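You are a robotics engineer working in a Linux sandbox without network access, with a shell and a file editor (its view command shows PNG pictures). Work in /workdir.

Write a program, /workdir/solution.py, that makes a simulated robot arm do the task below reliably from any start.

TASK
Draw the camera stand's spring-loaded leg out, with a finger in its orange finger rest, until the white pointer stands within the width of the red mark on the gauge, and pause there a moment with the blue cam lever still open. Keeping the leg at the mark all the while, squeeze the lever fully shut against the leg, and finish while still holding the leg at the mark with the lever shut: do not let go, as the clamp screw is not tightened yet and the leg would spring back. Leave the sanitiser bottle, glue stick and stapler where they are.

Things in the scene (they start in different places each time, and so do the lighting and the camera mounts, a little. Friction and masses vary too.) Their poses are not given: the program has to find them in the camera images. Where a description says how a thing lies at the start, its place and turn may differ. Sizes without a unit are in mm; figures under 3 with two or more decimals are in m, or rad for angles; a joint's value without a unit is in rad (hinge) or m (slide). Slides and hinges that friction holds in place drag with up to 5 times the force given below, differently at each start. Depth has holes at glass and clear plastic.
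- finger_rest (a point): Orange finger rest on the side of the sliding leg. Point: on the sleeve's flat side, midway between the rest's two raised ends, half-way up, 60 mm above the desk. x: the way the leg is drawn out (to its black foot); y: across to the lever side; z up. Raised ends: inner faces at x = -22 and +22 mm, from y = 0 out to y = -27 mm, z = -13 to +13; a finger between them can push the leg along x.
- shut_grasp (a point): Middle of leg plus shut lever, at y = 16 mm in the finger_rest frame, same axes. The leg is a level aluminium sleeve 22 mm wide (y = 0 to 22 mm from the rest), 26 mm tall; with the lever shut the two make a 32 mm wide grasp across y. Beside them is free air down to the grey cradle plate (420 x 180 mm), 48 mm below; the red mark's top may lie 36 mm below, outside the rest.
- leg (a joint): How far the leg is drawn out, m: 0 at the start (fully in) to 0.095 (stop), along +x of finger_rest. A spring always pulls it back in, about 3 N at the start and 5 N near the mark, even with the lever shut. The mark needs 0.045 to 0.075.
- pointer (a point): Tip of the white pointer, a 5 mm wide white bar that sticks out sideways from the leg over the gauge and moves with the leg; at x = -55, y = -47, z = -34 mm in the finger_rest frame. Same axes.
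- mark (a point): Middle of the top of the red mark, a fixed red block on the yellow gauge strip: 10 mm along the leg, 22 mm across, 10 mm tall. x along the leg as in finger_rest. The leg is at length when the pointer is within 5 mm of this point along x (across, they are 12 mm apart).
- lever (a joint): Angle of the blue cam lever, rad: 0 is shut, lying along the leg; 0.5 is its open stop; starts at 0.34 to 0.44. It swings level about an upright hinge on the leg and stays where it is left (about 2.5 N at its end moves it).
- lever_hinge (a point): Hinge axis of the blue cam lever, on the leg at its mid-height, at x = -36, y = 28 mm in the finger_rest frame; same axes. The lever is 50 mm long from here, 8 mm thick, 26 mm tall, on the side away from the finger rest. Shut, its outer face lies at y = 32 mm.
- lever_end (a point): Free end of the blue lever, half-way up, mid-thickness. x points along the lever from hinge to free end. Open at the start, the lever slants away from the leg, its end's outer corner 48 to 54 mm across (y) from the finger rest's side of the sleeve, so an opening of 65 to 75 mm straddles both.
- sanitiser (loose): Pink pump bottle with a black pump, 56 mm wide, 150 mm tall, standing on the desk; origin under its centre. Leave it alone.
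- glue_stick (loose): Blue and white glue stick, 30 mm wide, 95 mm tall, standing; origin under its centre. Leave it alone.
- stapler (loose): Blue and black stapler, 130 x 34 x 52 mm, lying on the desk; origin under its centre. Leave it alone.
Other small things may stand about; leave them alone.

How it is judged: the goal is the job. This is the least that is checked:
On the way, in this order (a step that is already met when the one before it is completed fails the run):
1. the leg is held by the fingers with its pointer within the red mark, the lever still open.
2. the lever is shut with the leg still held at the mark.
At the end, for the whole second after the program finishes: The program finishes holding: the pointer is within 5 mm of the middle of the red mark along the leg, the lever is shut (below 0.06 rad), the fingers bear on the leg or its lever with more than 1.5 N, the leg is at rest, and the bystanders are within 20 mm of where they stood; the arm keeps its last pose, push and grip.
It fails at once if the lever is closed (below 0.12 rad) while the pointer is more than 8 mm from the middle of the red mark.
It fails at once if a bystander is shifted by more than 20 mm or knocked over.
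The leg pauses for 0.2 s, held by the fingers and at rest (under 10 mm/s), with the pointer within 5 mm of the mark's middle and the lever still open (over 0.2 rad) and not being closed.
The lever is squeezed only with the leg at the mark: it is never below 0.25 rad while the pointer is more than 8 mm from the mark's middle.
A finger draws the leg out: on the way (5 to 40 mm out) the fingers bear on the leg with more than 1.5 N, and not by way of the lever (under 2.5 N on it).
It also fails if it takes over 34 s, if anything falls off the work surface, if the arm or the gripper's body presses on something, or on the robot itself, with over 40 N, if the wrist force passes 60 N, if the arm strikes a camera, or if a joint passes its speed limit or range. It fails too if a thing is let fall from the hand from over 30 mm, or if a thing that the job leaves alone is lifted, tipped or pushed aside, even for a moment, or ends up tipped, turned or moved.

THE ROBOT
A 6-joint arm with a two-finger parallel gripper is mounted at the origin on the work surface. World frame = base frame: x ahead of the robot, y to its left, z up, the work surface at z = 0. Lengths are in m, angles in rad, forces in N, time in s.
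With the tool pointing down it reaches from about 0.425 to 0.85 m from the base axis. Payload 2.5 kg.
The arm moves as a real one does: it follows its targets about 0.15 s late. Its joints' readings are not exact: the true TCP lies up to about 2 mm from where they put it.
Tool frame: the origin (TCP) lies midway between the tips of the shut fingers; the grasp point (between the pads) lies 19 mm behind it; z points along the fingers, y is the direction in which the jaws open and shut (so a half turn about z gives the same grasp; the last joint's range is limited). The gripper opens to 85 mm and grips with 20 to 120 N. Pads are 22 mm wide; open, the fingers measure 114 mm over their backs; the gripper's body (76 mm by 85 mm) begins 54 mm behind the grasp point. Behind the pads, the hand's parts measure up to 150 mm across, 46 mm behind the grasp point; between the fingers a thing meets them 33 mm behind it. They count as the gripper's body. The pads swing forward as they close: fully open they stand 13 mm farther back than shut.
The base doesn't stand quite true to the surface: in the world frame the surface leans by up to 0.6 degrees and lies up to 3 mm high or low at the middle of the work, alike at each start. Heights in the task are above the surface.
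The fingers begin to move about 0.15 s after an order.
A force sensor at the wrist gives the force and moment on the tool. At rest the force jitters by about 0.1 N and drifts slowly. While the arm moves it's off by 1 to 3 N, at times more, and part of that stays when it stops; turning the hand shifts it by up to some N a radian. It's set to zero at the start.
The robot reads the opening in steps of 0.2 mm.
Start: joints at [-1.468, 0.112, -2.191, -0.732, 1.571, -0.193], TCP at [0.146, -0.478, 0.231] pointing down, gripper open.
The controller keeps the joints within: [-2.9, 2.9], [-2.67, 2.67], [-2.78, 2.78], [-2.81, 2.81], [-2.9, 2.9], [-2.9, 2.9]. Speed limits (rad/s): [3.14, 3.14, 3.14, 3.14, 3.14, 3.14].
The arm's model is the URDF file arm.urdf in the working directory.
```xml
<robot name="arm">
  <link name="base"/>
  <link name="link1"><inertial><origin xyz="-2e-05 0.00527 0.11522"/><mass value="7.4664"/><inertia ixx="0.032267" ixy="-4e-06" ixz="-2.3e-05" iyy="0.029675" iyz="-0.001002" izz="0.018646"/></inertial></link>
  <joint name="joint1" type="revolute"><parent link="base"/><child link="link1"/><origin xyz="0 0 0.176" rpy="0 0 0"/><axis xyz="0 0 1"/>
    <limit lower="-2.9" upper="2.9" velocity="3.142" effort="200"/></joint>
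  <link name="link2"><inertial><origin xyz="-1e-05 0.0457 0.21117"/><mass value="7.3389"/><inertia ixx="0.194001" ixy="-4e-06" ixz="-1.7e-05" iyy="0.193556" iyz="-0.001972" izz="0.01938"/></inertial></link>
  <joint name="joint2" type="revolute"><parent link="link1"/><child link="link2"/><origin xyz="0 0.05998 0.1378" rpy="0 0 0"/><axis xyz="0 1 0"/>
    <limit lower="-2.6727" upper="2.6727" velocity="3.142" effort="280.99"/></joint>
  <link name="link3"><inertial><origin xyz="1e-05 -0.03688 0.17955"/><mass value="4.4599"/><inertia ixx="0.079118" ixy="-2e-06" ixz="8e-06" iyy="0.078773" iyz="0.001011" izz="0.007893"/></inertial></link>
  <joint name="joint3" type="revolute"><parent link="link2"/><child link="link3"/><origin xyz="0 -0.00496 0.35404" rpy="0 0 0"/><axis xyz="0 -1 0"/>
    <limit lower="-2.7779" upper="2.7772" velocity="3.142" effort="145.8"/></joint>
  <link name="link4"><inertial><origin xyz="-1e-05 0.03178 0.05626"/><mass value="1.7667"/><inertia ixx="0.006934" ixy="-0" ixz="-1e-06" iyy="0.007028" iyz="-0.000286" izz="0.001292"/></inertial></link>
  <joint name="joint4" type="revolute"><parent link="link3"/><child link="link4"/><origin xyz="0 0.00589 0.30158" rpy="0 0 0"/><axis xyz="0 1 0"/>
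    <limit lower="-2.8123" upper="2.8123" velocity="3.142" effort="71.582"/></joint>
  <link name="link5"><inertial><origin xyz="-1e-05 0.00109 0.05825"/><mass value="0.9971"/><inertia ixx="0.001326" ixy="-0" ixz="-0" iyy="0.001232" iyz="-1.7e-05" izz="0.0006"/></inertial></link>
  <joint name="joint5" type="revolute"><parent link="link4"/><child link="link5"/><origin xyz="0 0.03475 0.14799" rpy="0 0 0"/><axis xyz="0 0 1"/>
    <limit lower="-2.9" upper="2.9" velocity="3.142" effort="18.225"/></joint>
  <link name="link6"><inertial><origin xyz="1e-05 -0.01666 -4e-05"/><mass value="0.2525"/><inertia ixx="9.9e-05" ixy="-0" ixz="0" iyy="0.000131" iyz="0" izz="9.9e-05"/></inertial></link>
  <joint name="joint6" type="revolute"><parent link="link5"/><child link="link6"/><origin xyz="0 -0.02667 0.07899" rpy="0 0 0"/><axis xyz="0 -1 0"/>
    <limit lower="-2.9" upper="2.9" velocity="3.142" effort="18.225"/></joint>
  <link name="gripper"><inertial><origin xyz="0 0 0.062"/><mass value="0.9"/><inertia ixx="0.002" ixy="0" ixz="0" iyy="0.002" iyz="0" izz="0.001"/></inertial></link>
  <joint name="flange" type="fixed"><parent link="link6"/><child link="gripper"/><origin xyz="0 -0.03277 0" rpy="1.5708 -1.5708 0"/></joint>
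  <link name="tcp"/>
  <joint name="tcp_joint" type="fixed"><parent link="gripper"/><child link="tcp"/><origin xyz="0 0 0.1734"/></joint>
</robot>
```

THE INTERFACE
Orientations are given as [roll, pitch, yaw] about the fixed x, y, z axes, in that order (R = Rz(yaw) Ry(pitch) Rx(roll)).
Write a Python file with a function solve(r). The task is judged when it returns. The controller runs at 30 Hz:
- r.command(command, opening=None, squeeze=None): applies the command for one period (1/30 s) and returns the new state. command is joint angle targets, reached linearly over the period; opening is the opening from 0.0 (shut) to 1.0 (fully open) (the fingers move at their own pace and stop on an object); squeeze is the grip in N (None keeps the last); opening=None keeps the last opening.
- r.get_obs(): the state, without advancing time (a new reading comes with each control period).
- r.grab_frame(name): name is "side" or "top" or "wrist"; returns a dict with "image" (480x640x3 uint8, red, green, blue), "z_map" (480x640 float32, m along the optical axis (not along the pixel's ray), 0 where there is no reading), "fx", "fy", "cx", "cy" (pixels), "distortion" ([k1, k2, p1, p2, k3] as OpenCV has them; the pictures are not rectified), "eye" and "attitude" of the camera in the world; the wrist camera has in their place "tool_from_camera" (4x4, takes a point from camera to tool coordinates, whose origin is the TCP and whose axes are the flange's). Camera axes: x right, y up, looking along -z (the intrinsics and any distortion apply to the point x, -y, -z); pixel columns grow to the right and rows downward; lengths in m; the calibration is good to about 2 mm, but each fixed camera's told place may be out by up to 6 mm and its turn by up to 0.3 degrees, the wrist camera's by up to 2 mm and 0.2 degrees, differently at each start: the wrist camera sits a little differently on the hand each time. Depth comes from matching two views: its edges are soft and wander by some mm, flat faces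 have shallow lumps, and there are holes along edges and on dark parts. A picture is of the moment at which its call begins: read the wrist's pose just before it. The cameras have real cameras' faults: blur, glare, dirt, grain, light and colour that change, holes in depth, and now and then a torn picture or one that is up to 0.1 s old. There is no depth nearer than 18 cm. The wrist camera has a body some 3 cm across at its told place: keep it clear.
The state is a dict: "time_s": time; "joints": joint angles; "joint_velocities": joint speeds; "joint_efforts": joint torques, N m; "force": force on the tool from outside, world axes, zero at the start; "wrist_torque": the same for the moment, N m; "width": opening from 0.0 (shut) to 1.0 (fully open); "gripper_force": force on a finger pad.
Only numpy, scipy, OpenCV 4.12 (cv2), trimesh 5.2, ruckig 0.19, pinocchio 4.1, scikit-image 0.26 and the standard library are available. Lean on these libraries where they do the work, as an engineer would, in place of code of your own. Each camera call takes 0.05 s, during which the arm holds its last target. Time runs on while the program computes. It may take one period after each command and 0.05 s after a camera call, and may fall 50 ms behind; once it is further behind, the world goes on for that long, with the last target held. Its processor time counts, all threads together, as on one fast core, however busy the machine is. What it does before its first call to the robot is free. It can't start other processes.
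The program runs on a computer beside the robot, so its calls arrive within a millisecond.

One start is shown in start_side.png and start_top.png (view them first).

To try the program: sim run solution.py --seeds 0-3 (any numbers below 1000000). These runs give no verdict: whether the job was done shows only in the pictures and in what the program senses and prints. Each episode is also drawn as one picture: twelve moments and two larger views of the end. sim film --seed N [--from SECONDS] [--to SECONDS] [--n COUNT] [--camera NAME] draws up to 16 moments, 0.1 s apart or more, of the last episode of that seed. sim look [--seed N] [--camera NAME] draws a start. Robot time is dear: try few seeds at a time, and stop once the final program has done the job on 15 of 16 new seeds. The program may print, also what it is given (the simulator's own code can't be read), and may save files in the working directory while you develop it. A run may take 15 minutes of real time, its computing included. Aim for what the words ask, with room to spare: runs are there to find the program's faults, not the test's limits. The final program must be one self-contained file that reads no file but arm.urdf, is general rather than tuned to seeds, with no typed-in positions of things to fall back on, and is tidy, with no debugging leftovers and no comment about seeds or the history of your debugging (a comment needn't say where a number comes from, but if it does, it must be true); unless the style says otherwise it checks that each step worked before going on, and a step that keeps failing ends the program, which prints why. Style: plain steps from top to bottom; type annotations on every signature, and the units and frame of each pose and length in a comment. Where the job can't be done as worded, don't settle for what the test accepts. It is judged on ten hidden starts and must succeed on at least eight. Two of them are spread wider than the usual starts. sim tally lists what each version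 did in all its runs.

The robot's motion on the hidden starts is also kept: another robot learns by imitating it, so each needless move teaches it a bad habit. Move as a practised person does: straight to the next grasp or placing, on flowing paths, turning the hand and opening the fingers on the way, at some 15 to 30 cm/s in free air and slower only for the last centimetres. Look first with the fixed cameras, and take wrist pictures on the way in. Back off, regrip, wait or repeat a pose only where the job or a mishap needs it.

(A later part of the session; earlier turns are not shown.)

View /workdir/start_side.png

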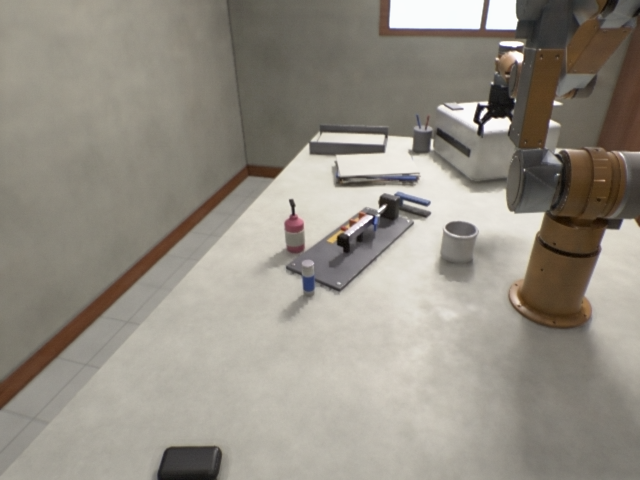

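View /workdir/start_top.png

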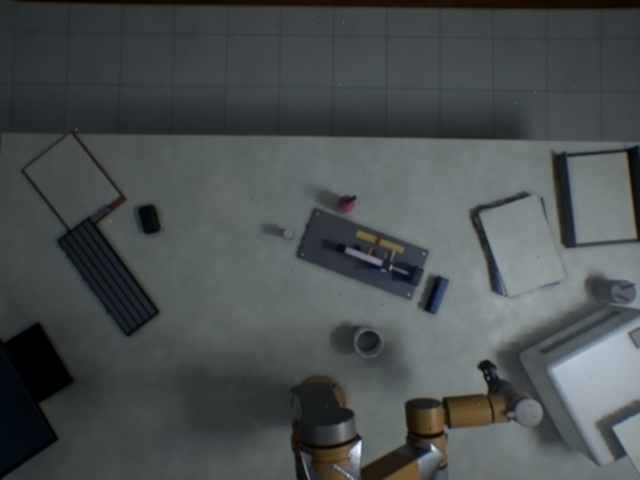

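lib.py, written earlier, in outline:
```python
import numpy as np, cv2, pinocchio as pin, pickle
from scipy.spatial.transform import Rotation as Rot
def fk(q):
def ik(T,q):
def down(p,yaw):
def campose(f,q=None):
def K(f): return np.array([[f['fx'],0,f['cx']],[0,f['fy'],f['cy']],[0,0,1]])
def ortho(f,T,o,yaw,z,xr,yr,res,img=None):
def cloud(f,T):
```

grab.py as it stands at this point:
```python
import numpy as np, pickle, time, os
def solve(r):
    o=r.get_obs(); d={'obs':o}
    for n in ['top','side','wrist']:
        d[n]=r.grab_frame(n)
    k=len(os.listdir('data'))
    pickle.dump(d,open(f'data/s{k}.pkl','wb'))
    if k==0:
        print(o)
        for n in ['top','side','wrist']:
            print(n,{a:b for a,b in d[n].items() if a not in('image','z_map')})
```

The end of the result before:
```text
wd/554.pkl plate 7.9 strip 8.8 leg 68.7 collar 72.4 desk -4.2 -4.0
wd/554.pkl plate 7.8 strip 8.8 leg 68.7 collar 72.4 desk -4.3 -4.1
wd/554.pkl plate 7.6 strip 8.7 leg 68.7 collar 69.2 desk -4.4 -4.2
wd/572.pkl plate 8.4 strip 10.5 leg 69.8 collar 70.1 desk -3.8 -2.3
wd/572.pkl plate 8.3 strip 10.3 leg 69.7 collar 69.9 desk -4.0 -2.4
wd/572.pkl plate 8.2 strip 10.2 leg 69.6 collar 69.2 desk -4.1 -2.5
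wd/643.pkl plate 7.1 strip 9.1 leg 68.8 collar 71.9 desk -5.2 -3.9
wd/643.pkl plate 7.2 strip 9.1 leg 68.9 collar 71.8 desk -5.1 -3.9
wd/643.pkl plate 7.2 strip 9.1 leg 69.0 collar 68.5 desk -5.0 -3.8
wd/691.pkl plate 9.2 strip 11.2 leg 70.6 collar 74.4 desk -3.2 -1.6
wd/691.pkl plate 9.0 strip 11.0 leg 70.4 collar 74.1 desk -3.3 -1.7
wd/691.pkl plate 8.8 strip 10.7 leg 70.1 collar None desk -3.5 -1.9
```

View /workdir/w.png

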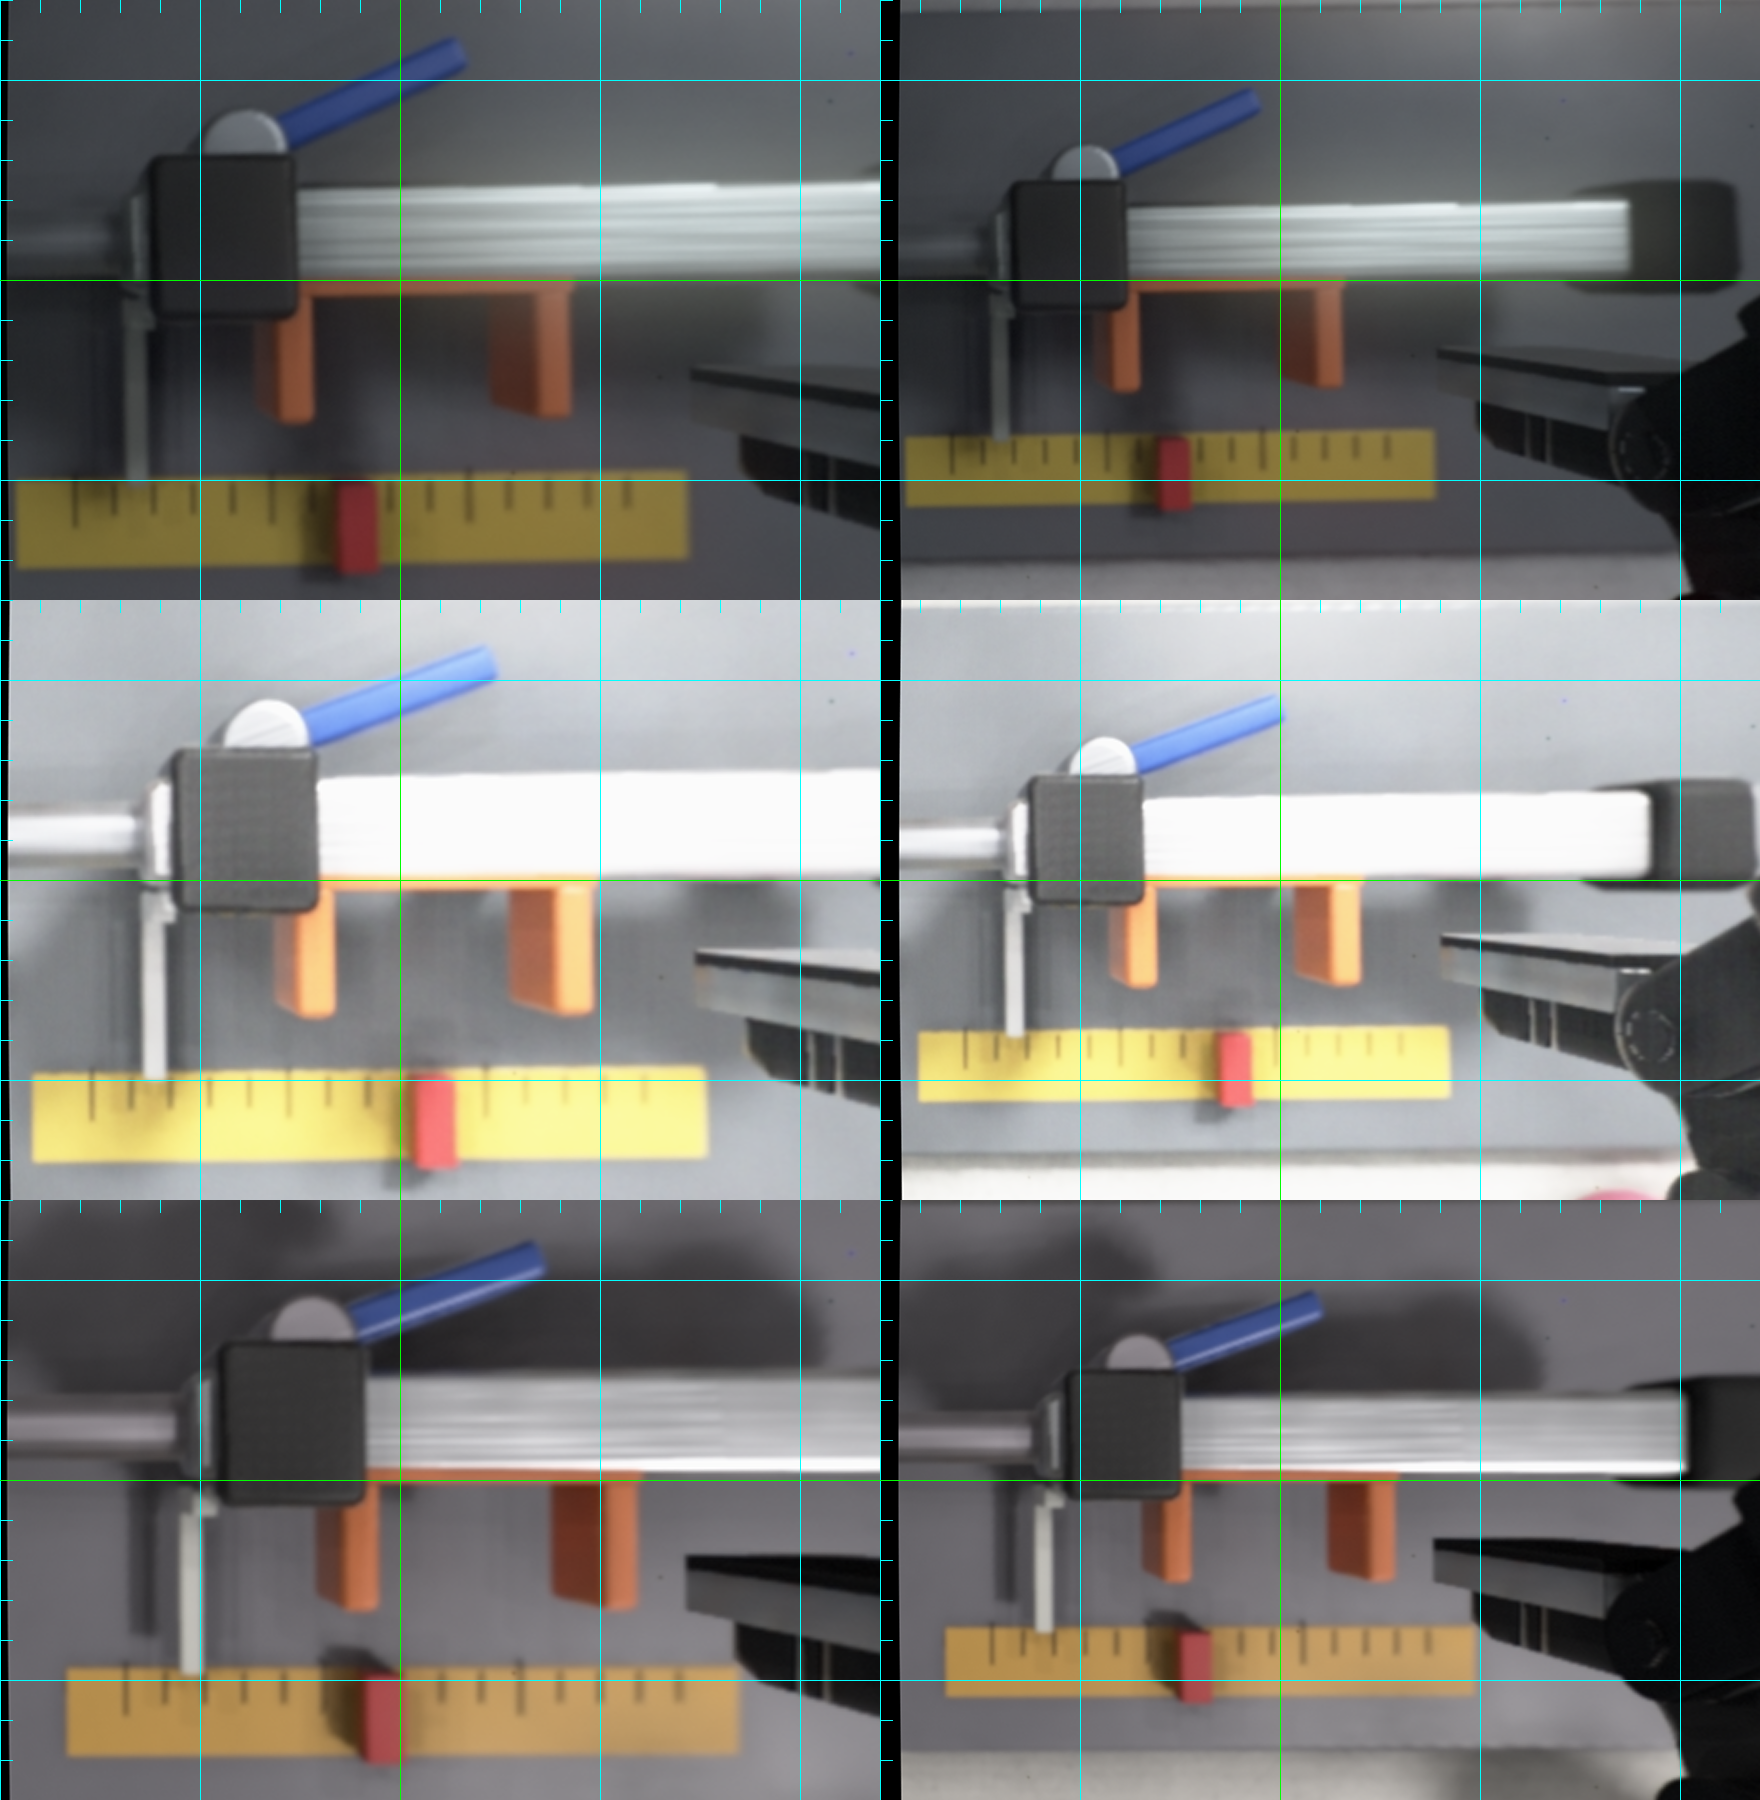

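```bash
cd /workdir; cat > solution.py <<'E'
"""Draw the camera stand's leg out to the red mark, pause, squeeze the lever shut and hold.

Units are m, rad, s and N throughout. Frames:
  world: the robot's base frame.
  rest:  the finger_rest frame (x along the leg, y to the lever side, z up).
A "pose" is [x, y, z, yaw] of a level frame in the world frame.
"""
from dataclasses import dataclass
from typing import Any

import cv2
import numpy as np
import pinocchio as pin
from scipy.ndimage import gaussian_filter1d
from scipy.stats import siegelslopes

# The stand (m, rest frame).
REST_HEIGHT = 0.060                  # origin above the desk
TOP_Z = 0.013                        # top of sleeve, raised ends and lever
END_X = 0.022                        # inner faces of the raised ends, at plus and minus this
SLEEVE_Y = 0.011                     # middle of the sleeve
PLATE_Z = -0.048
STRIP_Y, STRIP_Z = -0.059, -0.0465   # middle line and top of the yellow strip
STRIP_LENGTH, STRIP_WIDTH = 0.170, 0.022
MARK_Z, MARK_LENGTH = -0.036, 0.010
POINTER_X = -0.055
HINGE = np.array([-0.036, 0.028])
SHUT_WIDTH = 0.032                   # across sleeve and shut lever

# The hand (m; places are of the TCP in the rest frame).
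FULL_OPENING = 0.085
PAD_WIDTH = 0.022
STRADDLE = 0.070                     # opening that clears sleeve and open lever
FINGER_GAP = 0.007                   # between sleeve and the finger in the rest
HAND_Y = STRADDLE / 2 - FINGER_GAP
ENTRY_X = 0.002
HOVER_Z = 0.040
WORK_Z = -0.016
GRIP = 40.0                          # N

PERIOD = 1 / 30                      # s
LAG = 0.15                           # s, of arm and fingers behind their orders
PIXEL = 0.0005                       # m per cell of a rectified wrist picture


class StepFailed(Exception):
    """A step did not work; the message says why."""


def turned(yaw: float, offset: Any) -> np.ndarray:
    """World components (m) of offsets (m, ... x 3) given in a level frame with this yaw."""
    return np.asarray(offset) @ pin.utils.rotate("z", yaw).T


def moved(pose: np.ndarray, x: float = 0.0, y: float = 0.0, z: float = 0.0,
          yaw: float = 0.0) -> np.ndarray:
    """The pose (world) shifted (m) along its own axes, then turned (rad)."""
    return pose + np.append(turned(pose[3], [x, y, z]), yaw)


def along(pose: np.ndarray, point: np.ndarray) -> float:
    """The x coordinate (m) of a world point in the pose's frame."""
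    return float((point[:3] - pose[:3]) @ turned(pose[3], [1.0, 0.0, 0.0]))


# ---------------------------------------------------------------- motion

@dataclass
class Stroke:
    """One smooth change of [x, y, z (m, TCP in world), heading (rad), opening (m)]."""
    start: float          # s
    duration: float       # s
    ramp: float           # s spent speeding up, and again slowing down
    change: np.ndarray
    bow: np.ndarray       # sideways bulge half-way

    @property
    def end(self) -> float:
        return self.start + self.duration

    def at(self, time: float) -> np.ndarray:
        """The part of the change made by this time (s)."""
        def run_up(t: float) -> float:
            rising = np.clip(t, 0.0, self.ramp)
            return (rising - self.ramp / np.pi * np.sin(np.pi * rising / self.ramp)) / 2 \
                + max(t - self.ramp, 0.0)

        span = self.duration - self.ramp
        share = (run_up(time - self.start) - run_up(time - self.start - span)) / span
        return self.change * share + self.bow * 4 * share * (1 - share)


class Arm:
    """Moves the downward-pointing hand along a sum of overlapping strokes.

    The heading is the yaw of the tool's -x axis. With the heading along the leg, the jaws
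    close across it and the wrist camera looks down on the pointer.
    """

    def __init__(self, robot: Any) -> None:
        self.model = pin.buildModelFromUrdf("arm.urdf")
        self.data = self.model.createData()
        self.tcp_frame = self.model.getFrameId("tcp")
        self.robot = robot
        self.state = robot.get_obs()
        self.joints = np.array(self.state["joints"])
        tool = self.tool()
        self.origin = np.append(tool[:3, 3], [np.arctan2(-tool[1, 0], -tool[0, 0]), FULL_OPENING])
        self.strokes: list[Stroke] = []

    @property
    def time(self) -> float:
        return self.state["time_s"]

    @property
    def opening(self) -> float:
        """Measured opening (m)."""
        return self.state["width"] * FULL_OPENING

    @property
    def goal(self) -> np.ndarray:
        """The hand's pose (world) once all strokes are done."""
        return (self.origin + sum(stroke.change for stroke in self.strokes))[:4]

    def forward(self, joints: np.ndarray) -> np.ndarray:
        """World from tool (4 x 4, m) at these joint angles."""
        pin.framesForwardKinematics(self.model, self.data, joints)
        return self.data.oMf[self.tcp_frame].homogeneous

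    def tool(self) -> np.ndarray:
        """Measured world from tool (4 x 4, m)."""
        return self.forward(np.array(self.state["joints"]))

    def inverse(self, pose: np.ndarray) -> np.ndarray:
        """Joint angles, near the last ones, that put the hand at the pose (world)."""
        attitude = pin.rpy.rpyToMatrix(np.pi, 0.0, pose[3] - np.pi)
        joints = self.joints.copy()
        for _ in range(12):
            tool = self.forward(joints)
            error = np.append(pose[:3] - tool[:3, 3], pin.log3(attitude @ tool[:3, :3].T))
            if np.abs(error).max() < 1e-6 and np.all(np.abs(joints) < self.model.upperPositionLimit):
                return joints
            jacobian = pin.computeFrameJacobian(self.model, self.data, joints, self.tcp_frame,
                                                pin.LOCAL_WORLD_ALIGNED)
            joints += np.linalg.lstsq(jacobian, error, rcond=None)[0]
        raise StepFailed(f"the hand cannot reach {pose.round(3)}")

    def stroke(self, pose: np.ndarray, duration: float, ramp: float | None = None,
               start: float | None = None, widen: float = 0.0,
               bow: Any = (0.0, 0.0)) -> Stroke:
        """Add a stroke that takes the goal to the pose (world) and widens the jaws (m)."""
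        stroke = Stroke(self.time if start is None else max(start, self.time), duration,
                        ramp or duration / 2, np.append(pose - self.goal, widen),
                        np.append(bow, np.zeros(3)))
        self.strokes.append(stroke)
        return stroke

    def target(self, time: float) -> np.ndarray:
        """[x, y, z, heading, opening] (world) ordered for this time (s)."""
        return self.origin + sum(stroke.at(time) for stroke in self.strokes)

    def halt(self) -> None:
        """Drop all strokes and stay where the hand is."""
        self.origin = np.append(self.tool()[:3, 3], self.target(self.time)[3:])
        self.strokes = []

    def tick(self) -> None:
        """Follow the strokes for one control period."""
        target = self.target(self.time + PERIOD)
        self.joints = self.inverse(target[:4])
        opening = float(np.clip(target[4] / FULL_OPENING, 0.0, 1.0))
        self.state = self.robot.command(self.joints, opening=opening, squeeze=GRIP)

    def run_until(self, time: float) -> None:
        """Follow the strokes until this time (s), for one period at least."""
        self.tick()
        while self.time < time:
            self.tick()

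    def look(self, camera: str) -> "View":
        """Take a picture and place it in the world."""
        tool = self.tool()
        frame = self.robot.grab_frame(camera)
        self.state = self.robot.get_obs()
        if camera == "wrist":
            place = tool @ frame["tool_from_camera"]
        else:
            place = pin.SE3(pin.rpy.rpyToMatrix(np.array(frame["attitude"])),
                            np.array(frame["eye"])).homogeneous
        return View(frame, place @ np.diag([1.0, -1.0, -1.0, 1.0]), tool[:3, 3])


# ---------------------------------------------------------------- vision

@dataclass
class View:
    """A picture, with the places of camera and hand when it was taken."""
    frame: dict
    camera: np.ndarray    # world from camera (4 x 4, m; OpenCV axes)
    tcp: np.ndarray       # m, world

    def lookup(self, pose: np.ndarray, xs: np.ndarray, ys: np.ndarray,
               z: float) -> tuple[np.ndarray, np.ndarray, np.ndarray]:
        """Pixel columns, rows and depths (m) of a level grid (m, in the pose's frame)."""
        frame = self.frame
        grid = np.zeros((4, 3))
        grid[:3, 0] = turned(pose[3], [xs[1] - xs[0], 0.0, 0.0])
        grid[:3, 1] = turned(pose[3], [0.0, ys[1] - ys[0], 0.0])
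        grid[:, 2] = np.append(moved(pose, xs[0], ys[0], z)[:3], 1.0)
        to_camera = (np.linalg.inv(self.camera) @ grid)[:3]
        lens = np.array([[frame["fx"], 0, frame["cx"]], [0, frame["fy"], frame["cy"]], [0, 0, 1]])
        columns, rows = cv2.initUndistortRectifyMap(
            lens, np.array(frame["distortion"]), np.linalg.inv(to_camera), np.eye(3),
            (len(xs), len(ys)), cv2.CV_32FC1)
        per_x, per_y, first = to_camera[2]
        return columns, rows, first + per_x * np.arange(len(xs)) + per_y * np.arange(len(ys))[:, None]

    def colours(self, pose: np.ndarray, xs: np.ndarray, ys: np.ndarray, z: float) -> np.ndarray:
        """RGB seen at a level grid (m, in the pose's frame), indexed [y, x]."""
        columns, rows, _ = self.lookup(pose, xs, ys, z)
        return cv2.remap(self.frame["image"], columns, rows, cv2.INTER_LINEAR).astype(np.float32)

    def height(self, pose: np.ndarray, xs: np.ndarray, ys: np.ndarray, z: float) -> float:
        """Median height (m, pose's frame) of what is seen at a level grid; nan without depth."""
        columns, rows, expected = self.lookup(pose, xs, ys, z)
        depth = cv2.remap(self.frame["z_map"], columns, rows, cv2.INTER_NEAREST)
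        if np.mean(depth > 0) < 0.2:
            return float("nan")
        eye = self.camera[2, 3] - pose[2]
        return float(eye + (z - eye) * np.median((depth / expected)[depth > 0]))


@dataclass
class Stand:
    """What one wrist picture tells of the stand."""
    rest: np.ndarray      # pose of the finger rest (world)
    to_go: float          # m along the leg, from pointer to the middle of the mark
    lever: float          # rad


RED, GREEN, BLUE = range(3)


def typical(colours: np.ndarray) -> np.ndarray:
    """The median RGB of a patch, as a reference for grey."""
    pixels = colours[::3, ::3].reshape(-1, 3)
    pixels = pixels[pixels.any(axis=1)]
    if not len(pixels):
        raise StepFailed("the stand is not in the picture")
    return np.maximum(np.median(pixels, axis=0), 1.0)


def tint(colours: np.ndarray, grey: np.ndarray, more: int, less: int) -> np.ndarray:
    """How far one channel exceeds another, whatever the light's strength and colour."""
    high, low = colours[..., more] / grey[more], colours[..., less] / grey[less]
    return (high - low) / (high + low + 0.2)


def falling_edge(xs: np.ndarray, profile: np.ndarray, name: str) -> float:
    """Where (m, as xs) a tint profile falls most steeply."""
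    slope = gaussian_filter1d(profile, 2.0, order=1, mode="nearest")
    steepest = int(np.argmin(slope))
    if slope[steepest] > -0.008 or not 3 <= steepest < len(xs) - 3:
        raise StepFailed(f"the {name} is not seen")
    near = slice(steepest - 3, steepest + 4)
    return float(np.average(xs[near], weights=np.minimum(slope[near], 0.0) ** 2))


def find_stand(view: View) -> np.ndarray:
    """Rough pose of the finger rest (world): a yellow strip with the raised leg beside it."""
    cell = 0.002
    xs, ys = np.arange(0.2, 1.0, cell), np.arange(-0.6, 0.6, cell)    # m, world
    colours = view.colours(np.zeros(4), xs, ys, REST_HEIGHT + STRIP_Z)
    colours = cv2.GaussianBlur(colours, (0, 0), 1.0)
    grey = typical(colours)
    yellow = np.minimum(tint(colours, grey, GREEN, BLUE), tint(colours, grey, RED, BLUE))
    leg_xs, leg_ys = np.arange(-0.04, 0.09, cell), SLEEVE_Y + np.arange(-0.006, 0.007, cell)
    bridge = cv2.getStructuringElement(cv2.MORPH_ELLIPSE, (13, 13))   # spans the red mark
    found = []
    for level in (0.08, 0.12, 0.17, 0.23, 0.30):
        mask = cv2.morphologyEx((yellow > level).astype(np.uint8), cv2.MORPH_OPEN, np.ones((5, 5)))
        mask = cv2.morphologyEx(mask, cv2.MORPH_CLOSE, bridge)
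        for outline in cv2.findContours(mask, cv2.RETR_EXTERNAL, cv2.CHAIN_APPROX_NONE)[0]:
            (column, row), sides, _ = cv2.minAreaRect(outline)
            misfit = abs(max(sides) * cell - STRIP_LENGTH) + abs(min(sides) * cell - STRIP_WIDTH)
            if misfit > 0.04:
                continue
            dx, dy = cv2.fitLine(outline, cv2.DIST_L2, 0, 0.01, 0.01)[:2, 0]
            for yaw in (np.arctan2(dy, dx), np.arctan2(-dy, -dx)):
                strip = np.array([xs[0] + column * cell, ys[0] + row * cell, REST_HEIGHT, yaw])
                rest = moved(strip, y=-STRIP_Y)
                if abs(view.height(rest, leg_xs, leg_ys, TOP_Z) - TOP_Z) < 0.025:
                    found.append((misfit, rest))
    if not found:
        raise StepFailed("no yellow gauge with a leg beside it is seen")
    return min(found, key=lambda candidate: candidate[0])[1]


def measure_stand(view: View, guess: np.ndarray) -> Stand:
    """Measure the stand in a wrist picture, given the rest's pose (world) to some 20 mm."""
    # Height, from the bare plate on the lever side.
    plate = view.height(guess, np.arange(-0.06, 0.06, 0.002), np.arange(0.04, 0.08, 0.002), PLATE_Z)
    if not abs(plate - PLATE_Z) < 0.025:
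        raise StepFailed("the cradle plate is not seen")
    rest = moved(guess, z=plate - PLATE_Z)

    # Direction and sideways place, from the middle line of the strip.
    xs, ys = np.arange(-0.15, 0.10, PIXEL), STRIP_Y + np.arange(-0.035, 0.035, PIXEL)
    colours = view.colours(rest, xs, ys, STRIP_Z)
    grey = typical(view.colours(rest, xs[::8], np.arange(-0.045, 0.08, 0.002), PLATE_Z))
    yellow = cv2.blur(tint(colours, grey, GREEN, BLUE), (9, 3))
    mask = (yellow > max(0.5 * np.percentile(yellow, 93), 0.05)).astype(np.uint8)
    mask = cv2.morphologyEx(mask, cv2.MORPH_OPEN, np.ones((33, 1)))
    whole = np.flatnonzero(np.abs(mask.sum(axis=0) * PIXEL - STRIP_WIDTH) < 0.003)[::3]
    if len(whole) * 3 * PIXEL < 0.04:
        raise StepFailed("the gauge strip is not seen")
    slope, middle = siegelslopes(ys @ mask[:, whole] / mask[:, whole].sum(axis=0), xs[whole])
    rest = moved(moved(rest, y=middle, yaw=np.arctan(slope)), y=-STRIP_Y)

    # Place along the leg, from the inner face of the rear raised end. The camera looks from
    # behind, so the forward edges of this and of the mark are clean outlines of their tops.
    xs = -END_X + np.arange(-0.025, 0.025, PIXEL)
    colours = view.colours(rest, xs, np.arange(-0.023, -0.010, PIXEL), TOP_Z)
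    orange = tint(colours, grey, RED, BLUE).mean(axis=0)
    rest = moved(rest, x=falling_edge(xs, orange, "finger rest") + END_X)

    xs = POINTER_X + np.arange(-0.02, 0.11, PIXEL)
    colours = view.colours(rest, xs, STRIP_Y + np.arange(-0.007, 0.004, PIXEL), MARK_Z)
    red = tint(colours, grey, RED, GREEN).mean(axis=0)
    mark = falling_edge(xs, red, "red mark") - MARK_LENGTH / 2

    # The lever's angle, from the bearing of its blue top about the hinge.
    xs, ys = np.arange(0.018, 0.046, PIXEL), np.arange(-0.008, 0.030, PIXEL)
    colours = view.colours(moved(rest, *HINGE), xs, ys, TOP_Z)
    blue = tint(colours, grey, BLUE, RED)
    rows, columns = np.nonzero(blue > max(0.5 * np.percentile(blue, 95), 0.06))
    if len(rows) * PIXEL ** 2 < 60e-6:
        raise StepFailed("the blue lever is not seen")
    lever = float(np.median(np.arctan2(ys[rows], xs[columns])))
    return Stand(rest, mark - POINTER_X, lever)


def watch_stand(arm: Arm, guess: np.ndarray) -> Stand:
    """Measure the stand near the guessed rest pose (world), with new pictures if one is poor."""
    for _ in range(4):
        try:
            return measure_stand(arm.look("wrist"), guess)
        except StepFailed as failure:
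            reason = failure
            arm.run_until(arm.time + 0.1)
    raise reason


# ---------------------------------------------------------------- steps

def locate(arm: Arm) -> np.ndarray:
    """Rough pose of the finger rest (world) from the fixed cameras."""
    for camera in ("top", "top", "side", "top", "side"):
        try:
            rest = find_stand(arm.look(camera))
        except StepFailed as failure:
            reason = failure
            continue
        # Of the yaws a full turn apart, take the one nearest the middle of the wrist's range.
        middle = np.arctan2(rest[1], rest[0]) + np.pi
        rest[3] = middle + (rest[3] - middle + np.pi) % (2 * np.pi) - np.pi
        return rest
    raise reason


def swing_over(arm: Arm, rest: np.ndarray) -> None:
    """Swing about the base to the rest (pose, world) and begin to come down over it."""
    start, hover = arm.goal, moved(rest, ENTRY_X, HAND_Y, HOVER_Z)
    over = np.array([hover[0], hover[1], start[2], hover[3]])
    half_way = (start[:2] + over[:2]) / 2
    radius = min(np.linalg.norm(start[:2]), np.linalg.norm(over[:2]))
    bow = half_way * max(radius / np.linalg.norm(half_way) - 1, 0.0)    # m, away from the base
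    speed, turn_rate, ramp = 0.29, 1.2, 0.7                             # m/s, rad/s, s
    travel = max(np.linalg.norm(over[:2] - start[:2]) / speed, abs(over[3] - start[3]) / turn_rate, ramp)
    swing = arm.stroke(over, travel + ramp, ramp, widen=STRADDLE - FULL_OPENING, bow=bow)
    arm.stroke(hover, 1.4, 0.45, start=swing.end - 0.85)
    arm.run_until(swing.end - 0.12)


def line_up(arm: Arm, rest: np.ndarray) -> Stand:
    """Steer over the rest (rough pose, world) by wrist pictures, until two of them agree."""
    seen: list[Stand] = []
    for _ in range(8):
        stand = watch_stand(arm, rest)
        rest = stand.rest
        arm.stroke(moved(rest, ENTRY_X, HAND_Y, HOVER_Z), 0.45)
        for earlier in seen:
            if np.linalg.norm(rest[:3] - earlier.rest[:3]) < 0.003 \
                    and abs(rest[3] - earlier.rest[3]) < 0.02 \
                    and abs(stand.to_go - earlier.to_go) < 0.002:
                if not 0.035 < stand.to_go < 0.085:
                    raise StepFailed(f"the mark seems {stand.to_go * 1000:.0f} mm from the pointer")
                return stand
        seen.append(stand)
        arm.run_until(arm.time + 0.15)
    raise StepFailed("the wrist pictures of the stand do not agree")


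def enter_rest(arm: Arm, rest: np.ndarray) -> None:
    """Lower one finger into the rest (pose, world) and the other outside the open lever."""
    for _ in range(3):
        free_force = arm.state["force"][2]
        lower = arm.stroke(moved(rest, ENTRY_X, HAND_Y, WORK_Z), 0.95, 0.4)
        while arm.state["force"][2] - free_force < 12.0:
            if arm.time > lower.end - 0.15:
                return
            arm.tick()
        arm.halt()
        arm.run_until(arm.stroke(moved(rest, ENTRY_X, HAND_Y, HOVER_Z), 0.6).end + LAG)
        rest = line_up(arm, rest).rest
    raise StepFailed("the fingers meet something on the way into the finger rest")


def held_rest(arm: Arm, rest: np.ndarray) -> np.ndarray:
    """Where the rest (first pose, world) should be now, with the finger pushing it (world)."""
    return moved(rest, x=along(rest, arm.tool()[:3, 3]) + PAD_WIDTH / 2 - END_X)


def draw_leg(arm: Arm, stand: Stand) -> None:
    """Push the rest's front end until the pointer reaches the mark."""
    finger_x = END_X - PAD_WIDTH / 2
    draw = arm.stroke(moved(stand.rest, stand.to_go + finger_x, HAND_Y, WORK_Z), 1.4, 0.6)
    arm.run_until(draw.start + 0.85)

    # Half-way, see that the leg follows and just where the finger bears, and aim by that.
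    expected = held_rest(arm, stand.rest)
    try:
        behind = -along(expected, measure_stand(arm.look("wrist"), expected).rest)
    except StepFailed:
        behind = 0.0    # the check at the mark makes up for a poor picture
    if abs(behind) < 0.006:
        arm.stroke(moved(arm.goal, x=behind), 0.45)
    arm.run_until(draw.end + LAG)


def hold_at_mark(arm: Arm, rest: np.ndarray, tolerance: float) -> Stand:
    """See that the pointer is within the tolerance (m) of the mark's middle; nudge it if not."""
    for _ in range(4):
        stand = watch_stand(arm, held_rest(arm, rest))
        if abs(stand.to_go) < tolerance:
            return stand
        if abs(stand.to_go) > 0.015:
            break
        arm.run_until(arm.stroke(moved(arm.goal, x=stand.to_go), 0.4).end + 2 * LAG)
    raise StepFailed(f"the pointer stays {stand.to_go * 1000:.1f} mm from the mark")


def squeeze_lever(arm: Arm) -> None:
    """Close the jaws while the hand shifts across, so that one finger stays in the rest."""
    across = turned(arm.goal[3], [0.0, 1.0, 0.0])
    free_force = arm.state["force"] @ across
    close = arm.stroke(moved(arm.goal, y=SHUT_WIDTH / 2 - HAND_Y), 1.2, 0.4, widen=SHUT_WIDTH - STRADDLE)
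    arm.stroke(arm.goal, 0.6, start=close.end - 0.4, widen=-SHUT_WIDTH)
    compliance, dead_band = 0.0003, 2.0     # m/s per N, N
    while arm.time < close.end + 3.0:
        # Yield sideways, so that the fingers press on each other and not on the stand.
        push = arm.state["force"] @ across - free_force
        excess = np.clip(push - np.clip(push, -dead_band, dead_band), -20.0, 20.0)
        arm.origin[:3] += across * excess * compliance * PERIOD
        arm.tick()
        shut = abs(arm.opening - SHUT_WIDTH) < 0.002 and arm.state["gripper_force"] > GRIP / 2
        if shut and abs(push) < 5.0 and arm.time > close.end + 0.4:
            return
    if not shut:
        raise StepFailed(f"the jaws stop at {arm.opening * 1000:.1f} mm, not on the shut lever")


def solve(r: Any) -> None:
    """Do the job from top to bottom; a step that keeps failing ends it."""
    arm = Arm(r)
    try:
        rough_rest = locate(arm)
        swing_over(arm, rough_rest)
        stand = line_up(arm, rough_rest)
        enter_rest(arm, stand.rest)
        draw_leg(arm, stand)

        paused = hold_at_mark(arm, stand.rest, tolerance=0.0015)
        if paused.lever < 0.25:
            raise StepFailed("the lever is not open at the pause")
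        arm.run_until(arm.time + 0.35)

        squeeze_lever(arm)
        held = hold_at_mark(arm, stand.rest, tolerance=0.0025)
        if held.lever > 0.06:
            raise StepFailed(f"the lever still stands at {held.lever:.2f} rad")
        print(f"Holding: pointer {held.to_go * 1000:+.1f} mm from the mark, lever at "
              f"{held.lever:.2f} rad, jaws at {arm.opening * 1000:.1f} mm.")
    except StepFailed as failure:
        print(f"Stopped: {failure}.")
E
cat > off.py <<'E'
from lib import *
import solution as S, glob, time
np.set_printoptions(precision=4,suppress=True)
for k in range(8):
    d=pickle.load(open(f'data/s{k}.pkl','rb'))
    for c in('top','side'):
        t=time.process_time()
        try: print(k,c,S.find_stand(S.View(d[c],campose(d[c]),None)),round(time.process_time()-t,3))
        except S.StepFailed as e: print(k,c,e)
for n in sorted(glob.glob('wd/*')):
    d=pickle.load(open(n,'rb'));g=S.find_stand(S.View(d['top'],campose(d['top']),None));print(g)
    for o,f in d['w']:
        t=time.process_time()
        try: print('  ',S.measure_stand(S.View(f,campose(f,o['joints']),None),g),round(time.process_time()-t,3))
        except S.StepFailed as e: print(e)
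E
python3 off.py
```

```text
0 top [0.5189 0.0324 0.06   1.9822] 0.04
0 side [0.5209 0.0292 0.06   1.9846] 0.032
1 top [ 0.6336 -0.0859  0.06    1.6366] 0.031
1 side [ 0.629  -0.0773  0.06    1.5929] 0.027
2 top [0.5012 0.0139 0.06   1.1841] 0.029
2 side [0.4987 0.0198 0.06   1.2008] 0.028
3 top [ 0.5893 -0.1194  0.06    1.1116] 0.034
3 side no yellow gauge with a leg beside it is seen
4 top [ 0.577  -0.0265  0.06    1.1677] 0.038
4 side no yellow gauge with a leg beside it is seen
5 top [0.6226 0.1443 0.06   1.3564] 0.036
5 side [0.622  0.1456 0.06   1.373 ] 0.038
6 top [0.4549 0.0798 0.06   1.317 ] 0.036
6 side [0.4539 0.087  0.06   1.276 ] 0.033
7 top [ 0.622  -0.0678  0.06    1.4535] 0.038
7 side [ 0.6254 -0.0596  0.06    1.4493] 0.036
[0.5012 0.0139 0.06   1.1841]
   Stand(rest=array([0.4933, 0.014 , 0.0562, 1.1803]), to_go=0.062424798953629894, lever=0.3603579705247934) 0.011
   Stand(rest=array([0.4932, 0.0137, 0.0562, 1.1804]), to_go=0.06260000087268175, lever=0.3547056520109406) 0.01
   Stand(rest=array([0.493 , 0.0133, 0.056 , 1.1798]), to_go=0.06301462372353908, lever=0.3487710035839072) 0.01
[0.5189 0.0324 0.06   1.9822]
   Stand(rest=array([0.5257, 0.0226, 0.0567, 1.987 ]), to_go=0.05352864269330766, lever=0.41976540967032816) 0.01
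   Stand(rest=array([0.5258, 0.0221, 0.0566, 1.9872]), to_go=0.05391408551808879, lever=0.41384410794553206) 0.009
   Stand(rest=array([0.5258, 0.0219, 0.0565, 1.9873]), to_go=0.05402102545716659, lever=0.41106454738986503) 0.01
[ 0.5893 -0.1194  0.06    1.1116]
   Stand(rest=array([ 0.5894, -0.1238,  0.0554,  1.1116]), to_go=0.06853554071658884, lever=0.3523831737504233) 0.013
   Stand(rest=array([ 0.589 , -0.1239,  0.0555,  1.1116]), to_go=0.06854928187264067, lever=0.347061603539491) 0.009
   Stand(rest=array([ 0.5886, -0.1242,  0.0556,  1.1116]), to_go=0.06893795128770594, lever=0.32615581224345336) 0.009
[ 0.6336 -0.0859  0.06    1.6366]
   Stand(rest=array([ 0.6334, -0.0839,  0.0575,  1.6435]), to_go=0.04760962066313559, lever=0.318217000198781) 0.01
   Stand(rest=array([ 0.6333, -0.0843,  0.0573,  1.6426]), to_go=0.04803213053848487, lever=0.3166968697403118) 0.009
   Stand(rest=array([ 0.6331, -0.0845,  0.0572,  1.644 ]), to_go=0.04803916181714955, lever=0.3172662795218265) 0.009
```

```bash
cd /workdir; python3 - <<'E'
s=open('solution.py').read()
a=s.index("    # The lever's angle, from");b=s.index("    return Stand(rest, mark")
s=s[:a]+'''    # The lever's angle, from the outer outline of its blue top.
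    xs, ys = np.arange(0.018, 0.040, PIXEL), np.arange(0.035, -0.008, -PIXEL)    # m, from the hinge
    blue = tint(view.colours(moved(rest, *HINGE), xs, ys, TOP_Z), grey, BLUE, RED)
    mask = cv2.blur(blue, (3, 3)) > max(0.5 * np.percentile(blue, 92), 0.06)
    crossed = mask.sum(axis=0) * PIXEL > LEVER_THICKNESS / 2
    if crossed.mean() < 0.5:
        raise StepFailed("the blue lever is not seen")
    x, y = xs[crossed], ys[mask.argmax(axis=0)[crossed]]
    lever = float(np.median(np.arctan2(y, x) - np.arcsin(LEVER_THICKNESS / 2 / np.hypot(x, y))))
'''+s[b:]
s=s.replace("SHUT_WIDTH = 0.032 ","LEVER_THICKNESS = 0.008\nSHUT_WIDTH = 0.032 ")
s=s.replace('''def enter_rest(arm: Arm, rest: np.ndarray) -> None:
    """Lower one finger into the rest (pose, world) and the other outside the open lever."""
    for _ in range(3):
''','''def enter_rest(arm: Arm, rest: np.ndarray) -> Stand:
    """Lower one finger into the rest (rough pose, world) and the other outside the open lever."""
    for _ in range(3):
        stand = line_up(arm, rest)
        rest = stand.rest
''').replace('''lower.end - 0.15:
                return
''','''lower.end - 0.15:
                return stand
''').replace("        rest = line_up(arm, rest).rest\n","").replace('''        stand = line_up(arm, rough_rest)
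        enter_rest(arm, stand.rest)
''','''        stand = enter_rest(arm, rough_rest)
''')
open('solution.py','w').write(s)
E
python3 off.py | tail -16
cat > wrap.txt <<'E'

import pickle, os
_solve=solve; _ms=measure_stand; LOG={'s':[],'v':[]}
def measure_stand(view,guess):
    try: st=_ms(view,guess)
    except StepFailed as e:
        print('  meas fail',e); LOG['v'].append((LOG['s'][-1][0]['time_s'],view.frame,view.camera,view.tcp,guess,None)); raise
    LOG['v'].append((LOG['s'][-1][0]['time_s'],view.frame,view.camera,view.tcp,guess,(st.rest,st.to_go,st.lever)))
    print('  t=%.2f z=%.3f rest'%(LOG['s'][-1][0]['time_s'],view.tcp[2]),st.rest.round(4),'tcp in rest',(turned(-st.rest[3],view.tcp-st.rest[:3])*1000).round(1),'togo %.1f lever %.3f'%(st.to_go*1000,st.lever))
    return st
class _R:
    def __init__(s,r): s.r=r
    def get_obs(s): return s.r.get_obs()
    def grab_frame(s,n):
        f=s.r.grab_frame(n)
        if n!='wrist': LOG.setdefault(n,f)
        return f
    def command(s,q,opening=None,squeeze=None):
        o=s.r.command(q,opening=opening,squeeze=squeeze); LOG['s'].append((o,q.copy(),opening)); return o
def solve(r):
    _solve(_R(r))
    for i in range(30): _R(r).command(LOG['s'][-1][1])
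    LOG['end']=r.grab_frame('wrist')
    n='logs/%d_%d.pkl'%(len(os.listdir('logs')),int(LOG['top']['eye'][0]*1e5)); pickle.dump(LOG,open(n,'wb')); print(n)
E
mkdir -p logs; cat solution.py wrap.txt > dev.py; sim run dev.py --seeds 0-1
```

```text
[0.5012 0.0139 0.06   1.1841]
   Stand(rest=array([0.4933, 0.014 , 0.0562, 1.1803]), to_go=0.062424798953629894, lever=0.35477135921561964) 0.011
   Stand(rest=array([0.4932, 0.0137, 0.0562, 1.1804]), to_go=0.06260000087268175, lever=0.34769512995608587) 0.01
   Stand(rest=array([0.493 , 0.0133, 0.056 , 1.1798]), to_go=0.06301462372353908, lever=0.3416332609456888) 0.01
[0.5189 0.0324 0.06   1.9822]
   Stand(rest=array([0.5257, 0.0226, 0.0567, 1.987 ]), to_go=0.05352864269330766, lever=0.41478765274152785) 0.01
   Stand(rest=array([0.5258, 0.0221, 0.0566, 1.9872]), to_go=0.05391408551808879, lever=0.41006873179227354) 0.009
   Stand(rest=array([0.5258, 0.0219, 0.0565, 1.9873]), to_go=0.05402102545716659, lever=0.405027861561047) 0.009
[ 0.5893 -0.1194  0.06    1.1116]
   Stand(rest=array([ 0.5894, -0.1238,  0.0554,  1.1116]), to_go=0.06853554071658884, lever=0.35477135921561964) 0.011
   Stand(rest=array([ 0.589 , -0.1239,  0.0555,  1.1116]), to_go=0.06854928187264067, lever=0.34769512995608587) 0.01
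   Stand(rest=array([ 0.5886, -0.1242,  0.0556,  1.1116]), to_go=0.06893795128770594, lever=0.3331757974853665) 0.009
[ 0.6336 -0.0859  0.06    1.6366]
   Stand(rest=array([ 0.6334, -0.0839,  0.0575,  1.6435]), to_go=0.04760962066313559, lever=0.327569604119859) 0.011
   Stand(rest=array([ 0.6333, -0.0843,  0.0573,  1.6426]), to_go=0.04803213053848487, lever=0.31640437782211017) 0.01
   Stand(rest=array([ 0.6331, -0.0845,  0.0572,  1.644 ]), to_go=0.04803916181714955, lever=0.30937577889000467) 0.009
seed 0: ran (9.98 s)
  peaks (forces smoothed over 0.04 s; joint_speed as a share of its limit): {'wrist_N': 34.01, 'joint_speed': 0.32}
  printed:
      t=2.58 z=0.174 rest [ 0.5893 -0.1235  0.0556  1.1116] tcp in rest [ -1.5  31.8 118.6] togo 68.1 lever 0.349
      t=2.80 z=0.148 rest [ 0.5887 -0.124   0.0556  1.1064] tcp in rest [ 6.  29.  92.1] togo 68.9 lever 0.341
      t=4.55 z=0.040 rest [ 0.6025 -0.0951  0.0556  1.1133] tcp in rest [ 11.5  26.2 -15.2] togo 36.9 lever 0.311
      t=5.23 z=0.040 rest [ 0.6189 -0.0621  0.0558  1.1064] tcp in rest [ 11.1  26.5 -15.6] togo 0.6 lever 0.326
      t=7.58 z=0.042 rest [ 0.6196 -0.0607  0.0559  1.1064] tcp in rest [ 11.4  15.  -13.9] togo -0.9 lever -0.052
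    Holding: pointer -0.9 mm from the mark, lever at -0.05 rad, jaws at 30.3 mm.
    logs/0_45869.pkl
seed 1: ran (10.12 s)
  peaks (forces smoothed over 0.04 s; joint_speed as a share of its limit): {'wrist_N': 25.65, 'joint_speed': 0.21}
  printed:
      t=2.75 z=0.176 rest [0.5256 0.0229 0.0568 1.9881] tcp in rest [  5.9  33.2 118.9] togo 53.4 lever 0.413
      t=2.97 z=0.148 rest [0.5255 0.0221 0.0566 1.9819] tcp in rest [13.1 28.7 91.6] togo 53.9 lever 0.405
      t=4.72 z=0.041 rest [0.5161 0.0431 0.0562 1.9879] tcp in rest [ 12.   27.4 -15.3] togo 31.0 lever 0.389
      t=5.40 z=0.041 rest [0.5036 0.0711 0.0563 1.9819] tcp in rest [ 11.8  27.4 -15.7] togo 0.9 lever 0.392
      t=7.72 z=0.042 rest [0.504  0.0703 0.0562 1.9819] tcp in rest [ 11.6  16.9 -14.5] togo 1.8 lever -0.040
    Holding: pointer +1.8 mm from the mark, lever at -0.04 rad, jaws at 30.1 mm.
    logs/1_44110.pkl
seed 0 drawn, picture: /workdir/pics/film_14_0.png
seed 1 drawn, picture: /workdir/pics/film_14_1.png
2 run
```

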